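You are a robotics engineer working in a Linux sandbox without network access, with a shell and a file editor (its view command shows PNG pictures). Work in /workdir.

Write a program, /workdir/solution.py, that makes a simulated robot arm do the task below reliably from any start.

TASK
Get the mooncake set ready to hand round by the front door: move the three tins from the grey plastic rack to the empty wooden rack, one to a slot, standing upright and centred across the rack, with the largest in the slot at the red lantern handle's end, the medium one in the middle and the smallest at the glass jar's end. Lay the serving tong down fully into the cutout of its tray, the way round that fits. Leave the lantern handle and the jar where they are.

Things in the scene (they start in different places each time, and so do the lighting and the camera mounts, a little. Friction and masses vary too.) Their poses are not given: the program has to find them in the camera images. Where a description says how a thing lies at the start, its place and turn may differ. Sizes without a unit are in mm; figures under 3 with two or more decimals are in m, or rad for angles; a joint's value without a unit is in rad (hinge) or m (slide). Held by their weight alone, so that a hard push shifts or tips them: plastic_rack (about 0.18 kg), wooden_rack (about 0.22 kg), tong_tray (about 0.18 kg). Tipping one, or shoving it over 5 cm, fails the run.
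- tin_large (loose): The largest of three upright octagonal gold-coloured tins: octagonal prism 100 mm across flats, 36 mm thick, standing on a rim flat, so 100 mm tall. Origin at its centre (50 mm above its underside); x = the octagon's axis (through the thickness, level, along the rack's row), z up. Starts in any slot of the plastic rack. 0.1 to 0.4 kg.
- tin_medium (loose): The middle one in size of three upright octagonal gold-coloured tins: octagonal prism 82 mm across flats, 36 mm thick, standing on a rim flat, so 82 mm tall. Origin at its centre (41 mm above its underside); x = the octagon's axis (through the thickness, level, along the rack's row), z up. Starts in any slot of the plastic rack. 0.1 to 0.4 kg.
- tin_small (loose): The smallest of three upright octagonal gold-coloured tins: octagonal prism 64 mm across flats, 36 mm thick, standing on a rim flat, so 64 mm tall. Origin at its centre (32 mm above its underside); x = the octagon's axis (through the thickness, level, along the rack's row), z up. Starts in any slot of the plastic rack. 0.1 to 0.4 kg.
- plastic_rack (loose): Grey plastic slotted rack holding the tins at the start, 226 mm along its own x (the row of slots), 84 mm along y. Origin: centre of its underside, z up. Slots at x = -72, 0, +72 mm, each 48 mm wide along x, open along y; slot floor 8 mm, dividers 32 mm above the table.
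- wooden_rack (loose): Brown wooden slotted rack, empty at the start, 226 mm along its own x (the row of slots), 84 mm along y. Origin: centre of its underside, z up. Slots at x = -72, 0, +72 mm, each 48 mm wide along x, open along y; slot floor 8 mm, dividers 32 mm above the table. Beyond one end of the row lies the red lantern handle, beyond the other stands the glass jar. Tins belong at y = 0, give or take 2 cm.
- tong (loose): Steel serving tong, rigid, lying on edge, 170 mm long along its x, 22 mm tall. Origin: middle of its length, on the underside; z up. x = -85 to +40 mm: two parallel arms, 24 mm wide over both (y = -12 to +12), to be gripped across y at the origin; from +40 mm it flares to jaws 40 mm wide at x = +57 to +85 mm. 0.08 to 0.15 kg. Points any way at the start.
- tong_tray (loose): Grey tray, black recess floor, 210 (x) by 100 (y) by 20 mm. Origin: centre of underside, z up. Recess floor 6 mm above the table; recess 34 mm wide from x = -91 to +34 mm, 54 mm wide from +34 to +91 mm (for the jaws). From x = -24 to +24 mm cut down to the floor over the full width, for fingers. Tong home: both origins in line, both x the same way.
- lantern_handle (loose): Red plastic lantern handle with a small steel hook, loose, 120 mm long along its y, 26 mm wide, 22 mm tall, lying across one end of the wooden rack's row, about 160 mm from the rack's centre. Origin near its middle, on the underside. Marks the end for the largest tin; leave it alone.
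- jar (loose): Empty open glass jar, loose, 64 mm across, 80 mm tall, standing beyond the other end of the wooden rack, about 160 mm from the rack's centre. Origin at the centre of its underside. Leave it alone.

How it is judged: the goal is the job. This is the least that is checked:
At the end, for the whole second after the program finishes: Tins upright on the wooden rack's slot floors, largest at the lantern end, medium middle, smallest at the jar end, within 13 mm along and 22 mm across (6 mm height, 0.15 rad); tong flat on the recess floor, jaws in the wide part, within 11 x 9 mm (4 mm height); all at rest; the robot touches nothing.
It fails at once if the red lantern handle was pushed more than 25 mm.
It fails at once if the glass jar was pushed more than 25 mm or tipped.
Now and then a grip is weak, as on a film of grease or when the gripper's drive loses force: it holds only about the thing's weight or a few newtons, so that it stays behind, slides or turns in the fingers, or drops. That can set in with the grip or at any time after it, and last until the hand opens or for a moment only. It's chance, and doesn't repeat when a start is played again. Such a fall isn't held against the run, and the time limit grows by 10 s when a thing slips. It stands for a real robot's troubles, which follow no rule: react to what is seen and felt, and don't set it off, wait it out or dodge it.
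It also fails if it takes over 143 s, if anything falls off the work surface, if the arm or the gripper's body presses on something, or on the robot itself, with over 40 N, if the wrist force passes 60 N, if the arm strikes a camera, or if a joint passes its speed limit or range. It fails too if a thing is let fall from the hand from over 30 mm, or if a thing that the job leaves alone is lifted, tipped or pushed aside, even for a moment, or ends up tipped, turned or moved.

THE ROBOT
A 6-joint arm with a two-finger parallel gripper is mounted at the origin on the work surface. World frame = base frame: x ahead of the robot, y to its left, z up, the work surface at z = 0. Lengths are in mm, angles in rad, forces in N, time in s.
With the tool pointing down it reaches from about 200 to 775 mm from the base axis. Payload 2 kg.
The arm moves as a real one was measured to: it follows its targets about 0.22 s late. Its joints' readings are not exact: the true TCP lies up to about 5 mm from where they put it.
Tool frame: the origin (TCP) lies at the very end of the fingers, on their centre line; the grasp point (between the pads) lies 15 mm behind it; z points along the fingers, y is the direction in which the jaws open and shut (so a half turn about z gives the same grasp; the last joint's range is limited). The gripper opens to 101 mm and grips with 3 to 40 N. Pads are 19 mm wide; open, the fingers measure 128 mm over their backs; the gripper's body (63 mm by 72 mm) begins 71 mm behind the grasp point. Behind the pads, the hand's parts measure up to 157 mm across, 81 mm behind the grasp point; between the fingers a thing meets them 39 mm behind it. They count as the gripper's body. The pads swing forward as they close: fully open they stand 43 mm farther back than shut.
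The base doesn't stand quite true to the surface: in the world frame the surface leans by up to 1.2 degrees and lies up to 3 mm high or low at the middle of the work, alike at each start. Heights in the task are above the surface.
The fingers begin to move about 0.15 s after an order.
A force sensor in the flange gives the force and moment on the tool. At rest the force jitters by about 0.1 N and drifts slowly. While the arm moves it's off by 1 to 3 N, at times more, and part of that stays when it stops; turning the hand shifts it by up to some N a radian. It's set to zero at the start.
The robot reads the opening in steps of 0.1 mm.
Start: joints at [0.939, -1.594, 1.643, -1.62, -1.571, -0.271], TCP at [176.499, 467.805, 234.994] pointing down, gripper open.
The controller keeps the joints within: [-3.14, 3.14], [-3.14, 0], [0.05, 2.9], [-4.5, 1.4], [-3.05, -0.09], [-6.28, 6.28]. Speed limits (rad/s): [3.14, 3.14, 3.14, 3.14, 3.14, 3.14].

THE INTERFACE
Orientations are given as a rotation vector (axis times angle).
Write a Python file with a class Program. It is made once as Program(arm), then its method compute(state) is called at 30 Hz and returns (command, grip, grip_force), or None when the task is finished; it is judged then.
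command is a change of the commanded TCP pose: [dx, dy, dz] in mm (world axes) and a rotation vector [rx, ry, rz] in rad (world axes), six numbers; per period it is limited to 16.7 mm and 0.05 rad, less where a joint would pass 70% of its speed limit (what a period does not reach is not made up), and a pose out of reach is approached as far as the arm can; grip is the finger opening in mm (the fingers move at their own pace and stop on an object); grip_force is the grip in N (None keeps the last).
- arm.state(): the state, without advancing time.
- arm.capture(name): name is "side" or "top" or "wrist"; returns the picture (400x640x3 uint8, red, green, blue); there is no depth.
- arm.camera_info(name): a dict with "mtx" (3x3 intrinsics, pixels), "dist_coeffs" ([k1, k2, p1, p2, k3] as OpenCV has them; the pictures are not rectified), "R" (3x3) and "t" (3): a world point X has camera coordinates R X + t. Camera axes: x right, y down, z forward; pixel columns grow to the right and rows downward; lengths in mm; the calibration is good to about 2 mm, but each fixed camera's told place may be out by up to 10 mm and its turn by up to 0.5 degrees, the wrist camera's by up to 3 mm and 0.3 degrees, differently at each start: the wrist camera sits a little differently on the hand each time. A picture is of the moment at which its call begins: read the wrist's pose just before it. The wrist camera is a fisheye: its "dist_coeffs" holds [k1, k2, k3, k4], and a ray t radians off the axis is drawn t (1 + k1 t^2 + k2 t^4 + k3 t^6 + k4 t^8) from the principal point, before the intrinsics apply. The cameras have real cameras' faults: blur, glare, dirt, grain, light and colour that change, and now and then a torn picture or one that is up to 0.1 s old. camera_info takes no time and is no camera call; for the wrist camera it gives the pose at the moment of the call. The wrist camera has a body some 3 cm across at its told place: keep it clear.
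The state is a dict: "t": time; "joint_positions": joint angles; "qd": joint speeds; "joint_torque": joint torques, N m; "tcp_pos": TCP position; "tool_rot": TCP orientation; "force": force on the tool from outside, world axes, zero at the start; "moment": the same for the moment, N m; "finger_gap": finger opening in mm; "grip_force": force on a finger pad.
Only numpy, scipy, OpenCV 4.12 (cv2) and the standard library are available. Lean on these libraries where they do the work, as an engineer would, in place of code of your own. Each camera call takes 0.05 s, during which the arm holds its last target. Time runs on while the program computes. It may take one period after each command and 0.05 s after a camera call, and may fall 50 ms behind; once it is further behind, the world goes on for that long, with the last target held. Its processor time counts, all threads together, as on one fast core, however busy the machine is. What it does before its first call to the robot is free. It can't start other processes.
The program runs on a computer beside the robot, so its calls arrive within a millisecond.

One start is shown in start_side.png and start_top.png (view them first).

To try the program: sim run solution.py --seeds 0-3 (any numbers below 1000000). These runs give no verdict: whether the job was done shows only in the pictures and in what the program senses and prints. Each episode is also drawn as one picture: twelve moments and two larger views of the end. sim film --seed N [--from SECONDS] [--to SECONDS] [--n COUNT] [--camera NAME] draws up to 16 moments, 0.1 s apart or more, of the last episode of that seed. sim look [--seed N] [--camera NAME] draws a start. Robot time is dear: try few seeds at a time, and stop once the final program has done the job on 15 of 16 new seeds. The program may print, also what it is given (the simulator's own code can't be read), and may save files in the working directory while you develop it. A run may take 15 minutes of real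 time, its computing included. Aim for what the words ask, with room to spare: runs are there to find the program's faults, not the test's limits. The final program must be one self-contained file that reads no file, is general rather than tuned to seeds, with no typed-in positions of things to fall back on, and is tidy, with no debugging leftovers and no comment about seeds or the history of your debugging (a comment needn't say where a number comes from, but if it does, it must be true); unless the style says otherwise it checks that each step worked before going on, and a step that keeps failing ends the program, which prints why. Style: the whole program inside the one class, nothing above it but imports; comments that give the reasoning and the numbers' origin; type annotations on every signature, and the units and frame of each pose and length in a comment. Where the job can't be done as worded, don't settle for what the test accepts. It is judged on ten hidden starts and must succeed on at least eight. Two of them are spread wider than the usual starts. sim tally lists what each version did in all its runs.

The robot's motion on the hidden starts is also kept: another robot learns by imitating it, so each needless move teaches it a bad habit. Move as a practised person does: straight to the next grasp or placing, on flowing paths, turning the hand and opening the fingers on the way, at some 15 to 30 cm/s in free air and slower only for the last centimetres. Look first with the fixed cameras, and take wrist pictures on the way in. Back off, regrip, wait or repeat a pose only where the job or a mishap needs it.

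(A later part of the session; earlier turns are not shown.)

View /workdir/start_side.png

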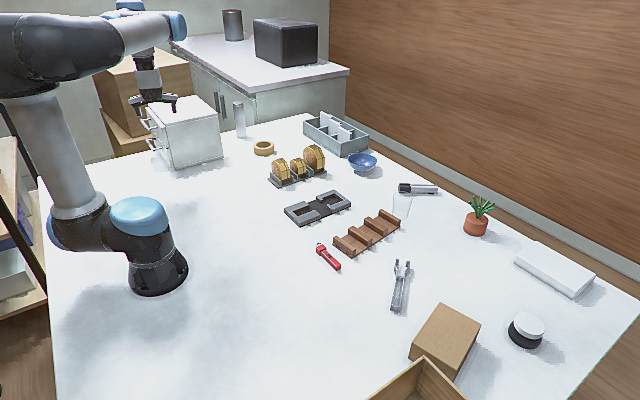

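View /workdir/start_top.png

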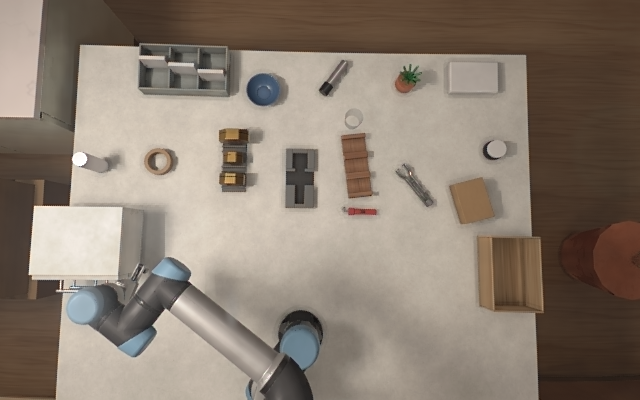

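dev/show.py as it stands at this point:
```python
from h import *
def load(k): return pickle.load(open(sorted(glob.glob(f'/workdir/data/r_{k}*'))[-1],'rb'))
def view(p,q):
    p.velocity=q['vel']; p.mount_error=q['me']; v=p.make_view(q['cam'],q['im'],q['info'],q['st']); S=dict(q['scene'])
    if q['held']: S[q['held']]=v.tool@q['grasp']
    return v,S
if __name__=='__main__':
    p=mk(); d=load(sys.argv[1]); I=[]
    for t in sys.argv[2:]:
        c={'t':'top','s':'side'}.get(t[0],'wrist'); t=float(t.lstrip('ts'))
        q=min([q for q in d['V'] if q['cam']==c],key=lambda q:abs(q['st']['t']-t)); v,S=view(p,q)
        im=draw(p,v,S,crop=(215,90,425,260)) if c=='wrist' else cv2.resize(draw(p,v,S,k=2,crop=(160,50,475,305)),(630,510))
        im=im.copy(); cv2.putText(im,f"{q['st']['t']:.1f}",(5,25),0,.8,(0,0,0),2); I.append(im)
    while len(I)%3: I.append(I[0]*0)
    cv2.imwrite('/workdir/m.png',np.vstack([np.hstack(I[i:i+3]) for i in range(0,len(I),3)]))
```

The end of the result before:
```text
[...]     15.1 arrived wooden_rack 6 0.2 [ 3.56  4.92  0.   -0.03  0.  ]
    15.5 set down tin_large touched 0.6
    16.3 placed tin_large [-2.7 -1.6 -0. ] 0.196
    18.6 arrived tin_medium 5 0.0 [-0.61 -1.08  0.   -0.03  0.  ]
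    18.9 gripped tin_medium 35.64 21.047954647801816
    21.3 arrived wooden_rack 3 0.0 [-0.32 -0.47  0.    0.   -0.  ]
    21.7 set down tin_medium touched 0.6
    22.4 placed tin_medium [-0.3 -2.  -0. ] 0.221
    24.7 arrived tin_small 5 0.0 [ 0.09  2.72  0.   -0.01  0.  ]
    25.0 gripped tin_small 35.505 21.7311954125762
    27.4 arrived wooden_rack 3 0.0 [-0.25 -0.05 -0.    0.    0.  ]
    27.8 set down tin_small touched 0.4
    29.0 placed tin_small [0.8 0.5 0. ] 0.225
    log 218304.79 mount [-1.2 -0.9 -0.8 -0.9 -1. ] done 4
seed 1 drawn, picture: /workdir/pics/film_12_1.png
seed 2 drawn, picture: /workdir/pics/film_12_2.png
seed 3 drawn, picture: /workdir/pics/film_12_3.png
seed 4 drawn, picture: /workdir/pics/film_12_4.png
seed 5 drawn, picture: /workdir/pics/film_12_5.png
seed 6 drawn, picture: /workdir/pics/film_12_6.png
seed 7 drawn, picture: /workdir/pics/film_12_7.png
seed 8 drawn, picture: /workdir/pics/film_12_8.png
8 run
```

```bash
cd /workdir; cat > dev/tr.py <<'E'
from show import *
p=mk(); d=load(sys.argv[1]); a,b=float(sys.argv[2]),float(sys.argv[3]); k=int(sys.argv[4]) if len(sys.argv)>4 else 1
np.set_printoptions(suppress=True,linewidth=200)
ev=[(t,' '.join(map(str,('   **',)+w))) for t,w in d['N']]
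if k: ev+=[(st['t'],f"{s[:3].round(1)} {np.degrees(s[3]):.0f} | {p.tool_pose(st)[:3,3].round(1)} F{st['force'].round(1)} gap {st['finger_gap']:.1f} gf {st['grip_force']:.1f}") for st,s,o,h in d['L'][::k]]
for t,s in sorted(ev,key=lambda e:e[0]):
    if a<=t<=b: print(f'{t:.2f}',s)
E
echo S1; python3 dev/tr.py 218233 24 30 0; echo S4; python3 dev/tr.py 218226 24.5 26.3 0;python3 dev/tr.py 218226 26.3 27.6; echo S5; python3 dev/tr.py 218276 12.0 13.4; echo S3; python3 dev/tr.py 218229 6.3 7.4; echo S6;  python3 dev/tr.py 218295 7.6 8.6; echo S7; python3 dev/tr.py 218311 2 5.4 0;  python3 dev/tr.py 218311 12.4 19.8 6 | grep -v '\*\*'
python3 dev/show.py 218233 25.5 26.5 28.5; cp m.png a.png; python3 dev/show.py 218226 25.5 26.1 27.9; cp m.png b.png;  python3 dev/show.py 218311 3.5 4.3 5.8; cp m.png c.png; python3 dev/show.py 218276 9.1 12.9 14; python3 -c "
import cv2,numpy as np; cv2.imwrite('m.png',np.vstack([cv2.imread(f+'.png') for f in 'abcm']))"
```

View /workdir/m.png

```text
S1
24.32    ** placed tin_small [-1. -0. -0.] 0.157
25.21    ** rec tong [557.1 224.9  -0. ] -67.9 13.9 True
25.88    ** rec tong [566.8 246.    0. ] -74.6 6.0 True
28.84    ** pick failed tong unseen
S4
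24.58    ** placed tin_small [ 0.2 -3.6  0. ] 0.204
24.80    ** rec tong [ 604.7 -314.8   -0. ] 50.9 9.1 True
25.25    ** rec tong [ 579.6 -333.3   -0. ] -128.6 14.3 True
25.43    ** rec tong [ 577.4 -342.3    0. ] -126.6 6.9 True
25.65    ** rec tong [ 580.1 -341.2    0. ] -126.4 3.7 True
25.87    ** rec tong [ 580.2 -341.4    0. ] -126.3 5.2 True
26.08    ** rec tong [ 578.8 -343.2    0. ] -126.3 2.9 True
26.30    ** rec tong [ 577.9 -344.4    0. ] -126.3 2.3 True
26.30    ** rec tong [ 577.9 -344.4    0. ] -126.3 2.3 True
26.30 [ 579.1 -342.3   16. ] 54 | [ 579.9 -341.1   40.9] F[-0.2  1.4  0.3] gap 48.1 gf 0.0
26.38 [ 579.  -342.6   13.6] 54 | [ 579.6 -341.5   32.4] F[-1.3  1.2 -0.6] gap 48.1 gf 0.0
26.42 [ 578.9 -342.7   11.6] 54 | [ 579.5 -341.6   29.3] F[-0.3  0.7 -0. ] gap 48.1 gf 0.0
26.45 [ 578.8 -342.9    9.9] 54 | [ 579.4 -341.7   26.6] F[-0.7  1.4  0.3] gap 48.1 gf 0.0
26.48 [ 578.8 -342.9    8.5] 54 | [ 579.4 -341.9   24. ] F[-1.1  1.1  0.2] gap 48.1 gf 0.0
26.52 [ 578.7 -343.     7.4] 54 | [ 579.3 -342.    21.6] F[-0.9  0.7  0. ] gap 48.1 gf 0.0
26.55 [ 578.7 -343.     6.4] 54 | [ 579.2 -342.2   19.2] F[-0.1  1.2  0.5] gap 48.1 gf 0.0
26.58 [ 578.7 -343.1    5.6] 54 | [ 579.1 -342.3   17. ] F[0.3 1.2 0.2] gap 48.1 gf 0.0
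26.62 [ 578.7 -343.1    4.9] 54 | [ 579.  -342.5   15. ] F[-0.6  1.6  0.6] gap 48.1 gf 0.0
26.65 [ 578.7 -343.1    4.4] 54 | [ 578.9 -342.6   13.2] F[-0.1  1.1 -0.4] gap 48.1 gf 0.0
26.68 [ 578.7 -343.1    4. ] 54 | [ 578.9 -342.7   11.6] F[-0.   1.5  0.3] gap 48.1 gf 0.0
26.72    ** arrived tong 5 0.0 [-0.94 -9.86  0.    0.04  0.  ]
26.72 [ 578.7 -343.1    4. ] 54 | [ 578.8 -342.8   10.2] F[-0.1  0.9  0.7] gap 48.1 gf 0.0
26.75 [ 578.7 -343.1    4. ] 54 | [ 578.8 -342.9    8.9] F[0.  1.3 0. ] gap 48.1 gf 0.0
26.78 [ 578.7 -343.1    4. ] 54 | [ 578.7 -342.9    7.8] F[ 0.2  0.9 -0.3] gap 48.1 gf 0.0
26.82 [ 578.7 -343.1    4. ] 54 | [ 578.7 -342.9    6.9] F[-0.2  1.2 -0. ] gap 48.1 gf 0.0
26.85 [ 578.7 -343.1    4. ] 54 | [ 578.7 -343.     6.2] F[-0.3  1.4 -0.1] gap 48.1 gf 0.0
26.88 [ 578.7 -343.1    4. ] 54 | [ 578.7 -343.     5.6] F[-0.5  1.4  0.3] gap 46.8 gf 0.0
26.92 [ 578.7 -343.1    4. ] 54 | [ 578.7 -343.1    5.2] F[0.4 1.1 0.3] gap 42.9 gf 0.1
26.95    ** gripped tong 39.42 16.741830306127667
26.95 [ 578.7 -343.1    4. ] 54 | [ 578.7 -343.1    4.9] F[-3.4  3.8 19.1] gap 39.4 gf 16.7
26.98 [ 578.7 -343.1    4. ] 54 | [ 578.9 -343.2    5.1] F[-1.8  2.6  8.4] gap 39.3 gf 20.3
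27.02 [ 578.7 -343.1    4. ] 54 | [ 578.9 -343.3    5.1] F[-1.2  2.1  8.3] gap 39.3 gf 20.3
27.05 [ 578.7 -343.1    4. ] 54 | [ 579.  -343.3    5.1] F[-1.4  2.   9.2] gap 39.3 gf 20.4
27.08 [ 578.7 -343.1    4. ] 54 | [ 579.  -343.4    5.1] F[-1.2  2.3  9.9] gap 39.3 gf 20.5
27.12 [ 578.7 -343.1    4. ] 54 | [ 579.1 -343.4    5. ] F[-1.3  2.3 10.4] gap 39.3 gf 20.5
27.15 [ 578.7 -343.1    4. ] 54 | [ 579.1 -343.4    5. ] F[-1.3  2.4 10.8] gap 39.3 gf 20.5
27.18 [ 578.7 -343.1    4. ] 54 | [ 579.1 -343.4    5. ] F[-1.1  2.5 11. ] gap 39.3 gf 20.6
27.22 [ 578.7 -343.1    4. ] 54 | [ 579.1 -343.4    5. ] F[-1.1  2.4 11.1] gap 39.3 gf 20.6
27.25 [ 578.7 -343.1    4. ] 54 | [ 579.1 -343.5    5. ] F[-1.1  2.5 11.4] gap 39.3 gf 20.6
27.28 [ 578.7 -343.1    4. ] 54 | [ 579.1 -343.5    5. ] F[-1.2  2.5 11.4] gap 39.3 gf 20.6
27.32 [ 578.7 -343.1    4. ] 54 | [ 579.1 -343.5    5. ] F[-1.3  2.2 11.4] gap 39.3 gf 20.6
27.35 [ 578.7 -343.1    4. ] 54 | [ 579.1 -343.5    5. ] F[-1.1  2.4 11.8] gap 39.3 gf 20.6
27.38 [ 578.7 -343.1    4. ] 54 | [ 579.1 -343.5    5. ] F[-1.3  2.6 11.5] gap 39.3 gf 20.6
27.42 [ 578.7 -343.1    4. ] 54 | [ 579.1 -343.5    5. ] F[-1.2  2.3 11.7] gap 39.3 gf 20.6
27.45 [ 578.7 -343.1    4. ] 54 | [ 579.1 -343.5    5. ] F[-1.3  2.2 11.7] gap 39.3 gf 20.6
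27.48 [ 578.7 -343.1    4. ] 54 | [ 579.1 -343.5    5. ] F[-1.3  2.5 11.8] gap 39.3 gf 20.6
27.52 [ 578.7 -343.1    4. ] 54 | [ 579.1 -343.5    5. ] F[-1.4  2.4 11.8] gap 39.3 gf 20.6
27.55 [ 578.7 -343.1    4. ] 54 | [ 579.1 -343.5    5. ] F[-1.2  2.5 11.9] gap 39.3 gf 20.6
27.58 [ 578.7 -343.1    4. ] 54 | [ 579.1 -343.5    5. ] F[-1.2  2.6 11.9] gap 39.3 gf 20.6
S5
12.03 [574.5 173.1  58. ] 78 | [574.5 173.1  66.8] F[-0.  -0.6  0.5] gap 54.0 gf 0.0
12.06 [574.5 173.1  57.9] 78 | [574.5 173.1  65.2] F[ 0.3 -0.4 -0.1] gap 54.0 gf 0.0
12.09    ** arrived tin_medium 5 0.03 [1.76 0.76 0.   0.02 0.  ]
12.09 [574.5 173.1  57.9] 78 | [574.5 173.1  63.7] F[ 0.3 -0.3  0.2] gap 54.0 gf 0.0
12.12 [574.5 173.1  57.9] 78 | [574.5 173.1  62.5] F[ 0.6 -0.7  0.4] gap 54.0 gf 0.0
12.16 [574.5 173.1  57.9] 78 | [574.5 173.1  61.5] F[-0.2 -0.8  0.3] gap 54.0 gf 0.0
12.19 [574.5 173.1  57.9] 78 | [574.5 173.1  60.6] F[ 0.3 -0.4  0.4] gap 54.0 gf 0.0
12.22 [574.5 173.1  57.9] 78 | [574.4 173.1  59.9] F[ 0.6 -0.1  0.5] gap 54.0 gf 0.0
12.26 [574.5 173.1  57.9] 78 | [574.5 173.1  59.4] F[ 0.1 -0.6  0.4] gap 52.8 gf 0.0
12.29 [574.5 173.1  57.9] 78 | [574.5 173.1  59. ] F[-0.5 -0.8  0.2] gap 49.0 gf 0.0
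12.32 [574.5 173.1  57.9] 78 | [574.5 173.1  58.7] F[-0.5 -0.7  0.1] gap 44.7 gf 0.0
12.36 [574.5 173.1  57.9] 78 | [574.5 173.1  58.5] F[-0.5 -0.6 -0.1] gap 40.5 gf 0.0
12.39 [574.5 173.1  57.9] 78 | [574.6 173.1  58.4] F[ 0.5 -1.5  6.8] gap 36.3 gf 4.3
12.43    ** gripped tin_medium 35.91 19.68818025528727
12.43 [574.5 173.1  58.8] 78 | [574.7 173.1  58.6] F[-0.1 -0.9  6.3] gap 35.9 gf 19.7
12.46 [574.5 173.1  60.5] 78 | [574.8 173.1  58.5] F[-0.9 -0.8  6.6] gap 35.9 gf 19.7
12.49 [574.5 173.1  63.2] 78 | [574.8 173.1  58.5] F[-1.1 -0.8  6.5] gap 35.9 gf 19.6
12.53 [574.5 173.1  66.8] 78 | [574.7 173.1  58.6] F[-0.1 -0.9  3.2] gap 35.9 gf 19.4
12.56 [574.5 173.1  71.1] 78 | [574.6 173.1  58.7] F[-0.3 -0.6 -2.3] gap 35.9 gf 18.9
12.59 [574.5 173.1  75.4] 78 | [574.4 173.1  59. ] F[-1.1 -0.6 -1.4] gap 35.5 gf 25.6
12.62 [574.5 173.1  79.8] 78 | [574.3 173.   60. ] F[ 0.1 -0.9 -1.4] gap 35.8 gf 12.3
12.66 [574.5 173.1  84.1] 78 | [574.3 173.   61.6] F[ 0.2 -1.  -1.7] gap 35.8 gf 9.8
12.69 [574.5 173.1  88.4] 78 | [574.3 173.   63.7] F[-0.1 -0.5 -1.6] gap 35.8 gf 9.0
12.72 [574.5 173.1  92.8] 78 | [574.3 173.   66.4] F[ 0.  -0.3 -1.1] gap 35.8 gf 8.2
12.76 [574.4 172.8  97.1] 78 | [574.4 173.   69.5] F[-0.2 -0.2 -1. ] gap 35.8 gf 7.4
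12.79 [574.2 171.7 100.9] 78 | [574.4 173.1  72.8] F[-0.1 -0.5 -0.5] gap 35.8 gf 7.7
12.82 [573.8 169.7 104.2] 78 | [574.4 173.1  76.4] F[-0.3 -0.4 -1.4] gap 35.6 gf 8.5
12.86 [573.2 166.9 107.2] 78 | [574.5 173.   80.2] F[ 0.1 -0.2 -1.5] gap 35.5 gf 8.5
12.89 [572.5 163.2 110.2] 78 | [574.5 172.9  84.1] F[-0.2 -0.5 -1.1] gap 35.4 gf 8.4
12.93 [571.5 158.3 113. ] 78 | [574.5 172.5  88. ] F[ 0.4 -0.4 -0.1] gap 31.3 gf 0.0
12.96    ** set down tin_medium lost 33.2
12.96 [571.5 158.3 113. ] 78 | [574.4 171.7  91.8] F[ 0.3 -0.9 -0.3] gap 24.8 gf 0.0
12.99 [571.5 158.3 113. ] 78 | [574.2 170.5  95.4] F[-0.7  0.2 -0.2] gap 18.1 gf 0.0
13.03 [571.5 158.3 113. ] 78 | [573.8 168.7  98.9] F[-0.8 -0.1 -0. ] gap 11.3 gf 0.0
13.06 [571.5 158.3 113. ] 78 | [573.5 166.7 102. ] F[-0.1 -0.3  0.4] gap 4.6 gf 0.0
13.09 [571.5 158.3 113. ] 78 | [573.2 165.  104.6] F[-0.3 -0.3  0.4] gap 0.4 gf 0.0
13.12 [571.5 158.3 113. ] 78 | [572.8 163.5 106.6] F[-0.2 -0.7 -0.3] gap 0.0 gf 0.0
13.16 [571.5 158.3 113. ] 78 | [572.6 162.2 108.2] F[-0.4 -0.4 -0.2] gap 0.0 gf 0.0
13.19 [571.5 158.3 113. ] 78 | [572.3 161.3 109.4] F[ 0.  -0.3 -0.3] gap -0.0 gf 0.0
13.22 [571.5 158.3 113. ] 78 | [572.2 160.5 110.3] F[-0.1 -0.5 -0. ] gap -0.0 gf 0.0
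13.26 [571.5 158.3 113. ] 78 | [572. 160. 111.] F[-0.4 -0.6 -0.4] gap -0.0 gf 0.0
13.29 [571.5 158.3 113. ] 78 | [571.9 159.6 111.5] F[-0.  -0.7 -0.1] gap -0.0 gf 0.0
13.32 [571.5 158.3 113. ] 78 | [571.8 159.2 111.9] F[ 0.6 -0.7 -0.4] gap -0.0 gf 0.0
13.36 [571.5 158.3 113. ] 78 | [571.7 159.  112.2] F[ 0.3 -0.6 -0.3] gap -0.0 gf 0.0
13.39 [571.5 158.3 113. ] 78 | [571.7 158.8 112.4] F[-0.1 -1.  -0.2] gap -0.0 gf 0.0
S3
6.32 [485.1 105.6  30.5] 179 | [484.9 107.5  40.4] F[-2.8 -0.4 -1.6] gap 23.2 gf 19.5
6.35 [485.1 105.5  27.2] 180 | [485.  107.2  39.4] F[-2.9 -0.1 -1.7] gap 23.2 gf 19.5
6.38 [485.1 105.5  24.5] 180 | [485.  106.9  38.3] F[-2.4 -0.5 -1.1] gap 23.2 gf 19.5
6.42 [485.1 105.4  22.3] 180 | [485.  106.6  36.9] F[-2.6 -0.7 -0.9] gap 23.2 gf 19.5
6.45 [485.1 105.4  20.4] 180 | [485.1 106.4  35.3] F[-2.7 -1.  -0.7] gap 23.2 gf 19.5
6.48 [485.1 105.3  18.8] 180 | [485.2 106.2  33.4] F[-2.8 -0.8 -0.7] gap 23.2 gf 19.5
6.52 [485.1 105.3  17.5] 180 | [485.2 106.   31.4] F[-3.2 -0.8 -1.3] gap 23.2 gf 19.5
6.55 [485.1 105.3  16.4] 180 | [485.2 105.9  29.3] F[-3.1 -0.6 -1.4] gap 23.2 gf 19.5
6.58 [485.2 105.3  15.5] 180 | [485.1 105.8  27.2] F[-2.9 -0.3 -0.9] gap 23.2 gf 19.5
6.62 [485.2 105.3  14.8] 180 | [485.1 105.7  25.3] F[-2.3 -0.5 -0.6] gap 23.2 gf 19.5
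6.65 [485.2 105.3  14.1] 180 | [485.1 105.6  23.4] F[-2.7 -0.3 -1.2] gap 23.2 gf 19.5
6.68 [485.2 105.3  13.6] 180 | [485.1 105.5  21.8] F[-3.3 -0.5 -1.3] gap 23.2 gf 19.5
6.72 [485.2 105.3  13.4] 180 | [485.1 105.5  20.3] F[-2.8 -0.5 -1.5] gap 23.2 gf 19.5
6.75    ** arrived tray 5 0.07 [ 8.11 11.29  0.   -0.01  0.  ]
6.75 [485.2 105.3  13. ] 180 | [485.1 105.4  19. ] F[-2.3 -0.4 -1.1] gap 23.2 gf 19.5
6.78 [485.2 105.3  12.6] 180 | [485.1 105.4  17.8] F[-2.5 -0.9 -1.6] gap 23.2 gf 19.4
6.82 [485.2 105.3  12.2] 180 | [485.1 105.4  16.8] F[-3.  -1.  -1.1] gap 23.6 gf 9.3
6.85 [485.2 105.3  11.8] 180 | [485.1 105.3  15.9] F[-3.2 -0.9 -1.4] gap 23.8 gf 6.9
6.88 [485.2 105.3  11.4] 180 | [485.1 105.3  15.2] F[-2.6 -0.7 -2.1] gap 22.8 gf 24.4
6.92 [485.2 105.3  11. ] 180 | [485.1 105.3  14.6] F[-2.1 -0.7  0.9] gap 22.8 gf 26.7
6.95    ** set down tong touched 3.7
6.95 [485.2 105.3  14.4] 180 | [485.2 105.3  14.1] F[-2.5 -0.6  2.1] gap 22.8 gf 26.9
6.98 [485.2 105.3  14.4] 180 | [485.4 105.3  13.7] F[-5.8 -0.9 16.8] gap 22.8 gf 28.5
7.02 [485.2 105.3  14.4] 180 | [485.7 105.3  13.7] F[-6.8 -1.2 20.5] gap 22.8 gf 28.9
7.05 [485.2 105.3  14.4] 180 | [485.8 105.3  13.8] F[-5.6 -1.  15.4] gap 22.8 gf 28.4
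7.08 [485.2 105.3  14.4] 180 | [485.8 105.3  13.8] F[-2.4 -1.1  7.9] gap 22.8 gf 27.5
7.12 [485.2 105.3  14.4] 180 | [485.6 105.3  13.8] F[-2.5 -1.  -0.4] gap 24.2 gf 0.5
7.15 [485.2 105.3  15.3] 180 | [485.3 105.3  13.7] F[-2.6 -0.9 -0.8] gap 27.8 gf 0.0
7.18 [485.2 105.3  17.1] 180 | [485.2 105.3  13.8] F[-2.7 -0.8 -0.4] gap 32.0 gf 0.0
7.22 [485.2 105.3  19.7] 180 | [485.2 105.3  13.9] F[-2.4 -1.  -0.6] gap 35.9 gf 0.0
7.25 [485.2 105.3  23.3] 180 | [485.2 105.3  14.1] F[-2.3 -1.  -0.6] gap 36.7 gf 0.0
7.28 [485.2 105.3  27.6] 180 | [485.1 105.3  14.5] F[-2.6 -1.3 -0.7] gap 36.9 gf 0.0
7.32 [485.2 105.3  31.9] 180 | [485.  105.3  15.2] F[-3.2 -0.8 -1.2] gap 37.9 gf 0.0
7.35 [485.1 105.2  36.3] 180 | [485.  105.3  16.4] F[-3.  -0.9 -1.2] gap 41.9 gf 0.0
7.38 [485.1 104.3  40.4] 180 | [485.  105.3  18. ] F[-3.1 -0.9 -1.1] gap 46.0 gf 0.0
S6
7.60 [628.1 214.3  35.7] 7 | [627.9 214.1  56.2] F[ 2.4 -4.3 -1.2] gap 23.2 gf 19.6
7.63 [628.2 214.4  31.6] 7 | [627.9 214.   53.4] F[ 3.  -4.3 -1.1] gap 23.2 gf 19.6
7.67 [628.2 214.5  28.2] 7 | [627.9 214.   50.8] F[ 2.8 -3.7 -0.6] gap 23.2 gf 19.6
7.70 [628.2 214.5  25.3] 7 | [628.  214.1  48. ] F[ 2.9 -3.3  0.4] gap 23.2 gf 19.6
7.73 [628.3 214.6  22.9] 7 | [628.1 214.1  45.1] F[ 2.9 -4.5 -0.1] gap 23.5 gf 12.7
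7.77 [628.3 214.6  20.9] 7 | [628.1 214.2  42. ] F[ 2.7 -4.3  0.1] gap 23.6 gf 7.8
7.80 [628.3 214.6  19.3] 7 | [628.1 214.2  38.8] F[ 2.5 -4.1 -0.8] gap 23.0 gf 25.7
7.83 [628.3 214.6  17.9] 7 | [628.2 214.3  35.6] F[ 2.9 -3.6 -0.9] gap 23.0 gf 25.7
7.87 [628.3 214.7  16.8] 7 | [628.2 214.4  32.6] F[ 2.2 -4.2  0. ] gap 23.0 gf 25.7
7.90 [628.3 214.7  15.8] 7 | [628.2 214.4  29.9] F[ 2.5 -4.6 -0.5] gap 23.0 gf 25.7
7.93 [628.3 214.7  15. ] 7 | [628.2 214.5  27.3] F[ 2.9 -4.1 -0.4] gap 23.0 gf 25.7
7.97 [628.3 214.7  14.3] 7 | [628.2 214.5  25.1] F[ 2.3 -4.2 -0.6] gap 23.0 gf 25.7
8.00 [628.3 214.7  13.8] 7 | [628.2 214.5  23.1] F[ 3.1 -4.5 -1.1] gap 23.0 gf 25.7
8.03 [628.3 214.7  13.4] 7 | [628.2 214.6  21.3] F[ 2.3 -4.2 -1.4] gap 23.0 gf 25.7
8.07    ** arrived tray 12 0.0 [ 1.86  5.89 -0.   -0.02 -0.  ]
8.07 [628.3 214.7  13. ] 7 | [628.2 214.6  19.8] F[ 2.2 -4.3 -1.2] gap 23.0 gf 25.7
8.10 [628.3 214.7  12.6] 7 | [628.2 214.6  18.4] F[ 2.1 -4.4 -0.6] gap 23.0 gf 25.7
8.13 [628.3 214.7  12.2] 7 | [628.2 214.6  17.3] F[ 2.1 -4.4 -0.8] gap 23.0 gf 25.7
8.17 [628.3 214.7  11.8] 7 | [628.2 214.6  16.3] F[ 2.7 -4.1 -0.5] gap 23.0 gf 25.7
8.20 [628.3 214.7  11.4] 7 | [628.2 214.6  15.5] F[ 3.1 -4.3  1.7] gap 23.0 gf 25.9
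8.23    ** set down tong touched 4.5
8.23 [628.3 214.7  15.3] 7 | [628.3 214.7  14.9] F[ 3.5 -4.2  3.2] gap 23.0 gf 26.1
8.27 [628.3 214.7  15.3] 7 | [628.4 214.7  14.4] F[ 3.7 -3.8  3.3] gap 23.0 gf 26.2
8.30 [628.3 214.7  15.3] 7 | [628.5 214.7  14. ] F[ 3.7 -3.7  2.9] gap 23.0 gf 26.2
8.33 [628.3 214.7  15.3] 7 | [628.5 214.7  13.8] F[ 3.4 -3.6  3.3] gap 23.0 gf 26.2
8.37 [628.3 214.7  15.3] 7 | [628.5 214.7  13.9] F[ 3.  -3.8  3.1] gap 23.0 gf 26.2
8.40 [628.3 214.7  15.3] 7 | [628.4 214.7  14.1] F[ 2.6 -3.7  0.3] gap 24.2 gf 0.1
8.43 [628.3 214.7  16.2] 7 | [628.3 214.7  14.3] F[ 2.7 -3.6  0.3] gap 27.9 gf 0.0
8.47 [628.3 214.7  17.9] 7 | [628.3 214.7  14.5] F[ 2.3 -3.8  0. ] gap 32.1 gf 0.0
8.50 [628.3 214.7  20.6] 7 | [628.3 214.7  14.6] F[ 2.5 -3.6  0.1] gap 36.0 gf 0.0
8.53 [628.3 214.7  24.2] 7 | [628.3 214.7  14.9] F[ 2.4 -3.7  0.1] gap 36.9 gf 0.0
8.57 [628.3 214.7  28.5] 7 | [628.3 214.7  15.3] F[ 2.6 -3.3  0.1] gap 37.0 gf 0.0
8.60 [628.3 214.7  32.8] 7 | [628.2 214.6  16. ] F[ 2.3 -3.6 -0.1] gap 38.1 gf 0.0
S7
2.44    ** rec tong [490.4 113.7   0. ] 121.8 14.4 True
2.89    ** rec tong [499.3 112.3  -0. ] 124.7 10.4 True
3.11    ** rec tong [495.8 114.3  -0. ] 124.1 6.6 True
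3.33    ** rec tong [497.8 112.   -0. ] 123.2 3.3 True
4.19    ** rec tong [506.4 111.8  -0. ] -57.5 1.2 True
4.41    ** rec tong [505.3 112.4  -0. ] -57.9 2.0 True
4.96    ** arrived tong 9 0.67 [-2.58 -2.59  0.   -0.17  0.  ]
5.33    ** gripped tong 24.84 15.945287939248374
12.44 [ 556.1 -159.4   66.8] 239 | [ 556.3 -159.4   66.4] F[-6.1 -2.2  5.9] gap 35.6 gf 21.6
12.64 [ 556.1 -159.4   87.8] 239 | [ 555.8 -159.2   67.8] F[-5.  -1.6 -3.9] gap 35.6 gf 20.5
12.84 [ 555.8 -162.7  112.5] 238 | [ 555.9 -159.3   84.2] F[-5.4 -1.4 -3.4] gap 35.6 gf 20.5
13.09 [ 554.  -183.6  127.4] 225 | [ 555.6 -167.2  112.1] F[-6.  -2.3 -1.9] gap 35.6 gf 20.5
13.29 [ 552.8 -197.4  132.7] 211 | [ 554.3 -180.8  124.4] F[-4.4 -1.7 -3.3] gap 35.6 gf 20.5
13.49 [ 551.9 -208.1  136. ] 197 | [ 553.  -194.4  130.9] F[-5.1 -1.4 -3. ] gap 35.6 gf 20.5
13.69 [ 551.1 -217.2  138.4] 183 | [ 552.  -205.6  134.8] F[-5.8 -0.8 -3.6] gap 35.6 gf 20.6
13.89 [ 550.4 -225.4  140.3] 169 | [ 551.2 -215.1  137.5] F[-5.4  0.4 -4.4] gap 35.6 gf 20.6
14.09 [ 549.8 -233.   141.9] 155 | [ 550.4 -223.5  139.5] F[-4.8  0.9 -2.7] gap 35.6 gf 20.6
14.29 [ 549.1 -240.1  143.2] 142 | [ 549.8 -231.2  141.2] F[-4.1  1.1 -2.9] gap 35.6 gf 20.6
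14.54 [ 549.9 -246.1  144.5] 128 | [ 549.  -240.2  142.9] F[-2.8  1.1 -3.8] gap 35.6 gf 20.6
14.79 [ 548.9 -252.1  145.6] 115 | [ 549.8 -246.3  144.2] F[-3.1  2.  -3. ] gap 35.6 gf 20.6
15.04 [ 548.4 -258.5  146.6] 101 | [ 548.8 -252.2  145.2] F[-2.   1.7 -2.7] gap 35.6 gf 20.6
15.29 [ 548.4 -264.7  147.5] 87 | [ 548.3 -258.2  146.2] F[-0.3  0.5 -3.3] gap 35.6 gf 20.6
15.54 [ 548.3 -270.3  148.4] 74 | [ 548.2 -264.1  147.1] F[-1.2  1.1 -3.2] gap 35.6 gf 20.6
15.84 [ 548.1 -275.6  149.3] 61 | [ 548.2 -270.7  148.2] F[-0.   0.8 -3. ] gap 35.6 gf 20.6
16.09 [ 547.7 -281.7  150.3] 47 | [ 547.9 -275.9  149.1] F[-0.3 -0.5 -3.3] gap 35.6 gf 20.6
16.34 [ 547.2 -288.2  151.2] 33 | [ 547.5 -281.7  149.9] F[-0.3 -1.5 -3.8] gap 35.6 gf 20.6
16.59 [ 546.7 -294.9  152.1] 19 | [ 547.1 -287.9  150.8] F[ 0.3 -2.  -3.1] gap 35.6 gf 20.6
16.84 [ 545.7 -301.9  153.1] 5 | [ 546.5 -294.4  151.7] F[-0.5 -2.  -3.4] gap 35.6 gf 20.6
17.14 [ 545.1 -309.   154. ] -8 | [ 545.6 -302.5  152.8] F[-0.4 -3.4 -2.7] gap 35.6 gf 20.6
17.39 [ 544.3 -316.6  154.9] -22 | [ 544.9 -309.4  153.7] F[-0.8 -4.1 -3.1] gap 35.6 gf 20.6
17.64 [ 543.4 -325.1  155.7] -35 | [ 544.1 -316.7  154.5] F[-0.4 -3.9 -3.6] gap 35.6 gf 20.6
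17.89 [ 542.4 -335.8  156.5] -49 | [ 543.3 -324.9  155.3] F[-1.6 -3.2 -3.7] gap 35.6 gf 20.6
18.14 [ 541.  -347.8  157.1] -63 | [ 542.3 -335.1  156. ] F[-3.2 -3.3 -4.1] gap 35.6 gf 20.6
18.44 [ 539.8 -364.   157. ] -76 | [ 540.8 -349.6  156.7] F[-3.4 -4.2 -3.1] gap 35.6 gf 20.6
18.69 [ 538.  -394.4  150.3] -82 | [ 539.6 -366.8  156.2] F[-4.3 -3.2 -3.3] gap 35.6 gf 20.6
18.94 [ 537.4 -402.8  129.1] -82 | [ 538.1 -392.2  148.1] F[-4.6 -4.4 -2.2] gap 35.6 gf 20.6
19.19 [ 537.  -403.   107.3] -83 | [ 537.4 -401.5  128.7] F[-3.5 -4.  -3.5] gap 35.6 gf 20.6
19.44 [ 537.4 -404.    83.6] -83 | [ 537.1 -403.   107.9] F[-4.3 -4.2 -2.8] gap 35.6 gf 20.6
19.64 [ 537.4 -404.1   72.6] -83 | [ 537.2 -403.7   88.2] F[-5.  -4.1 -3.3] gap 35.6 gf 20.6
```

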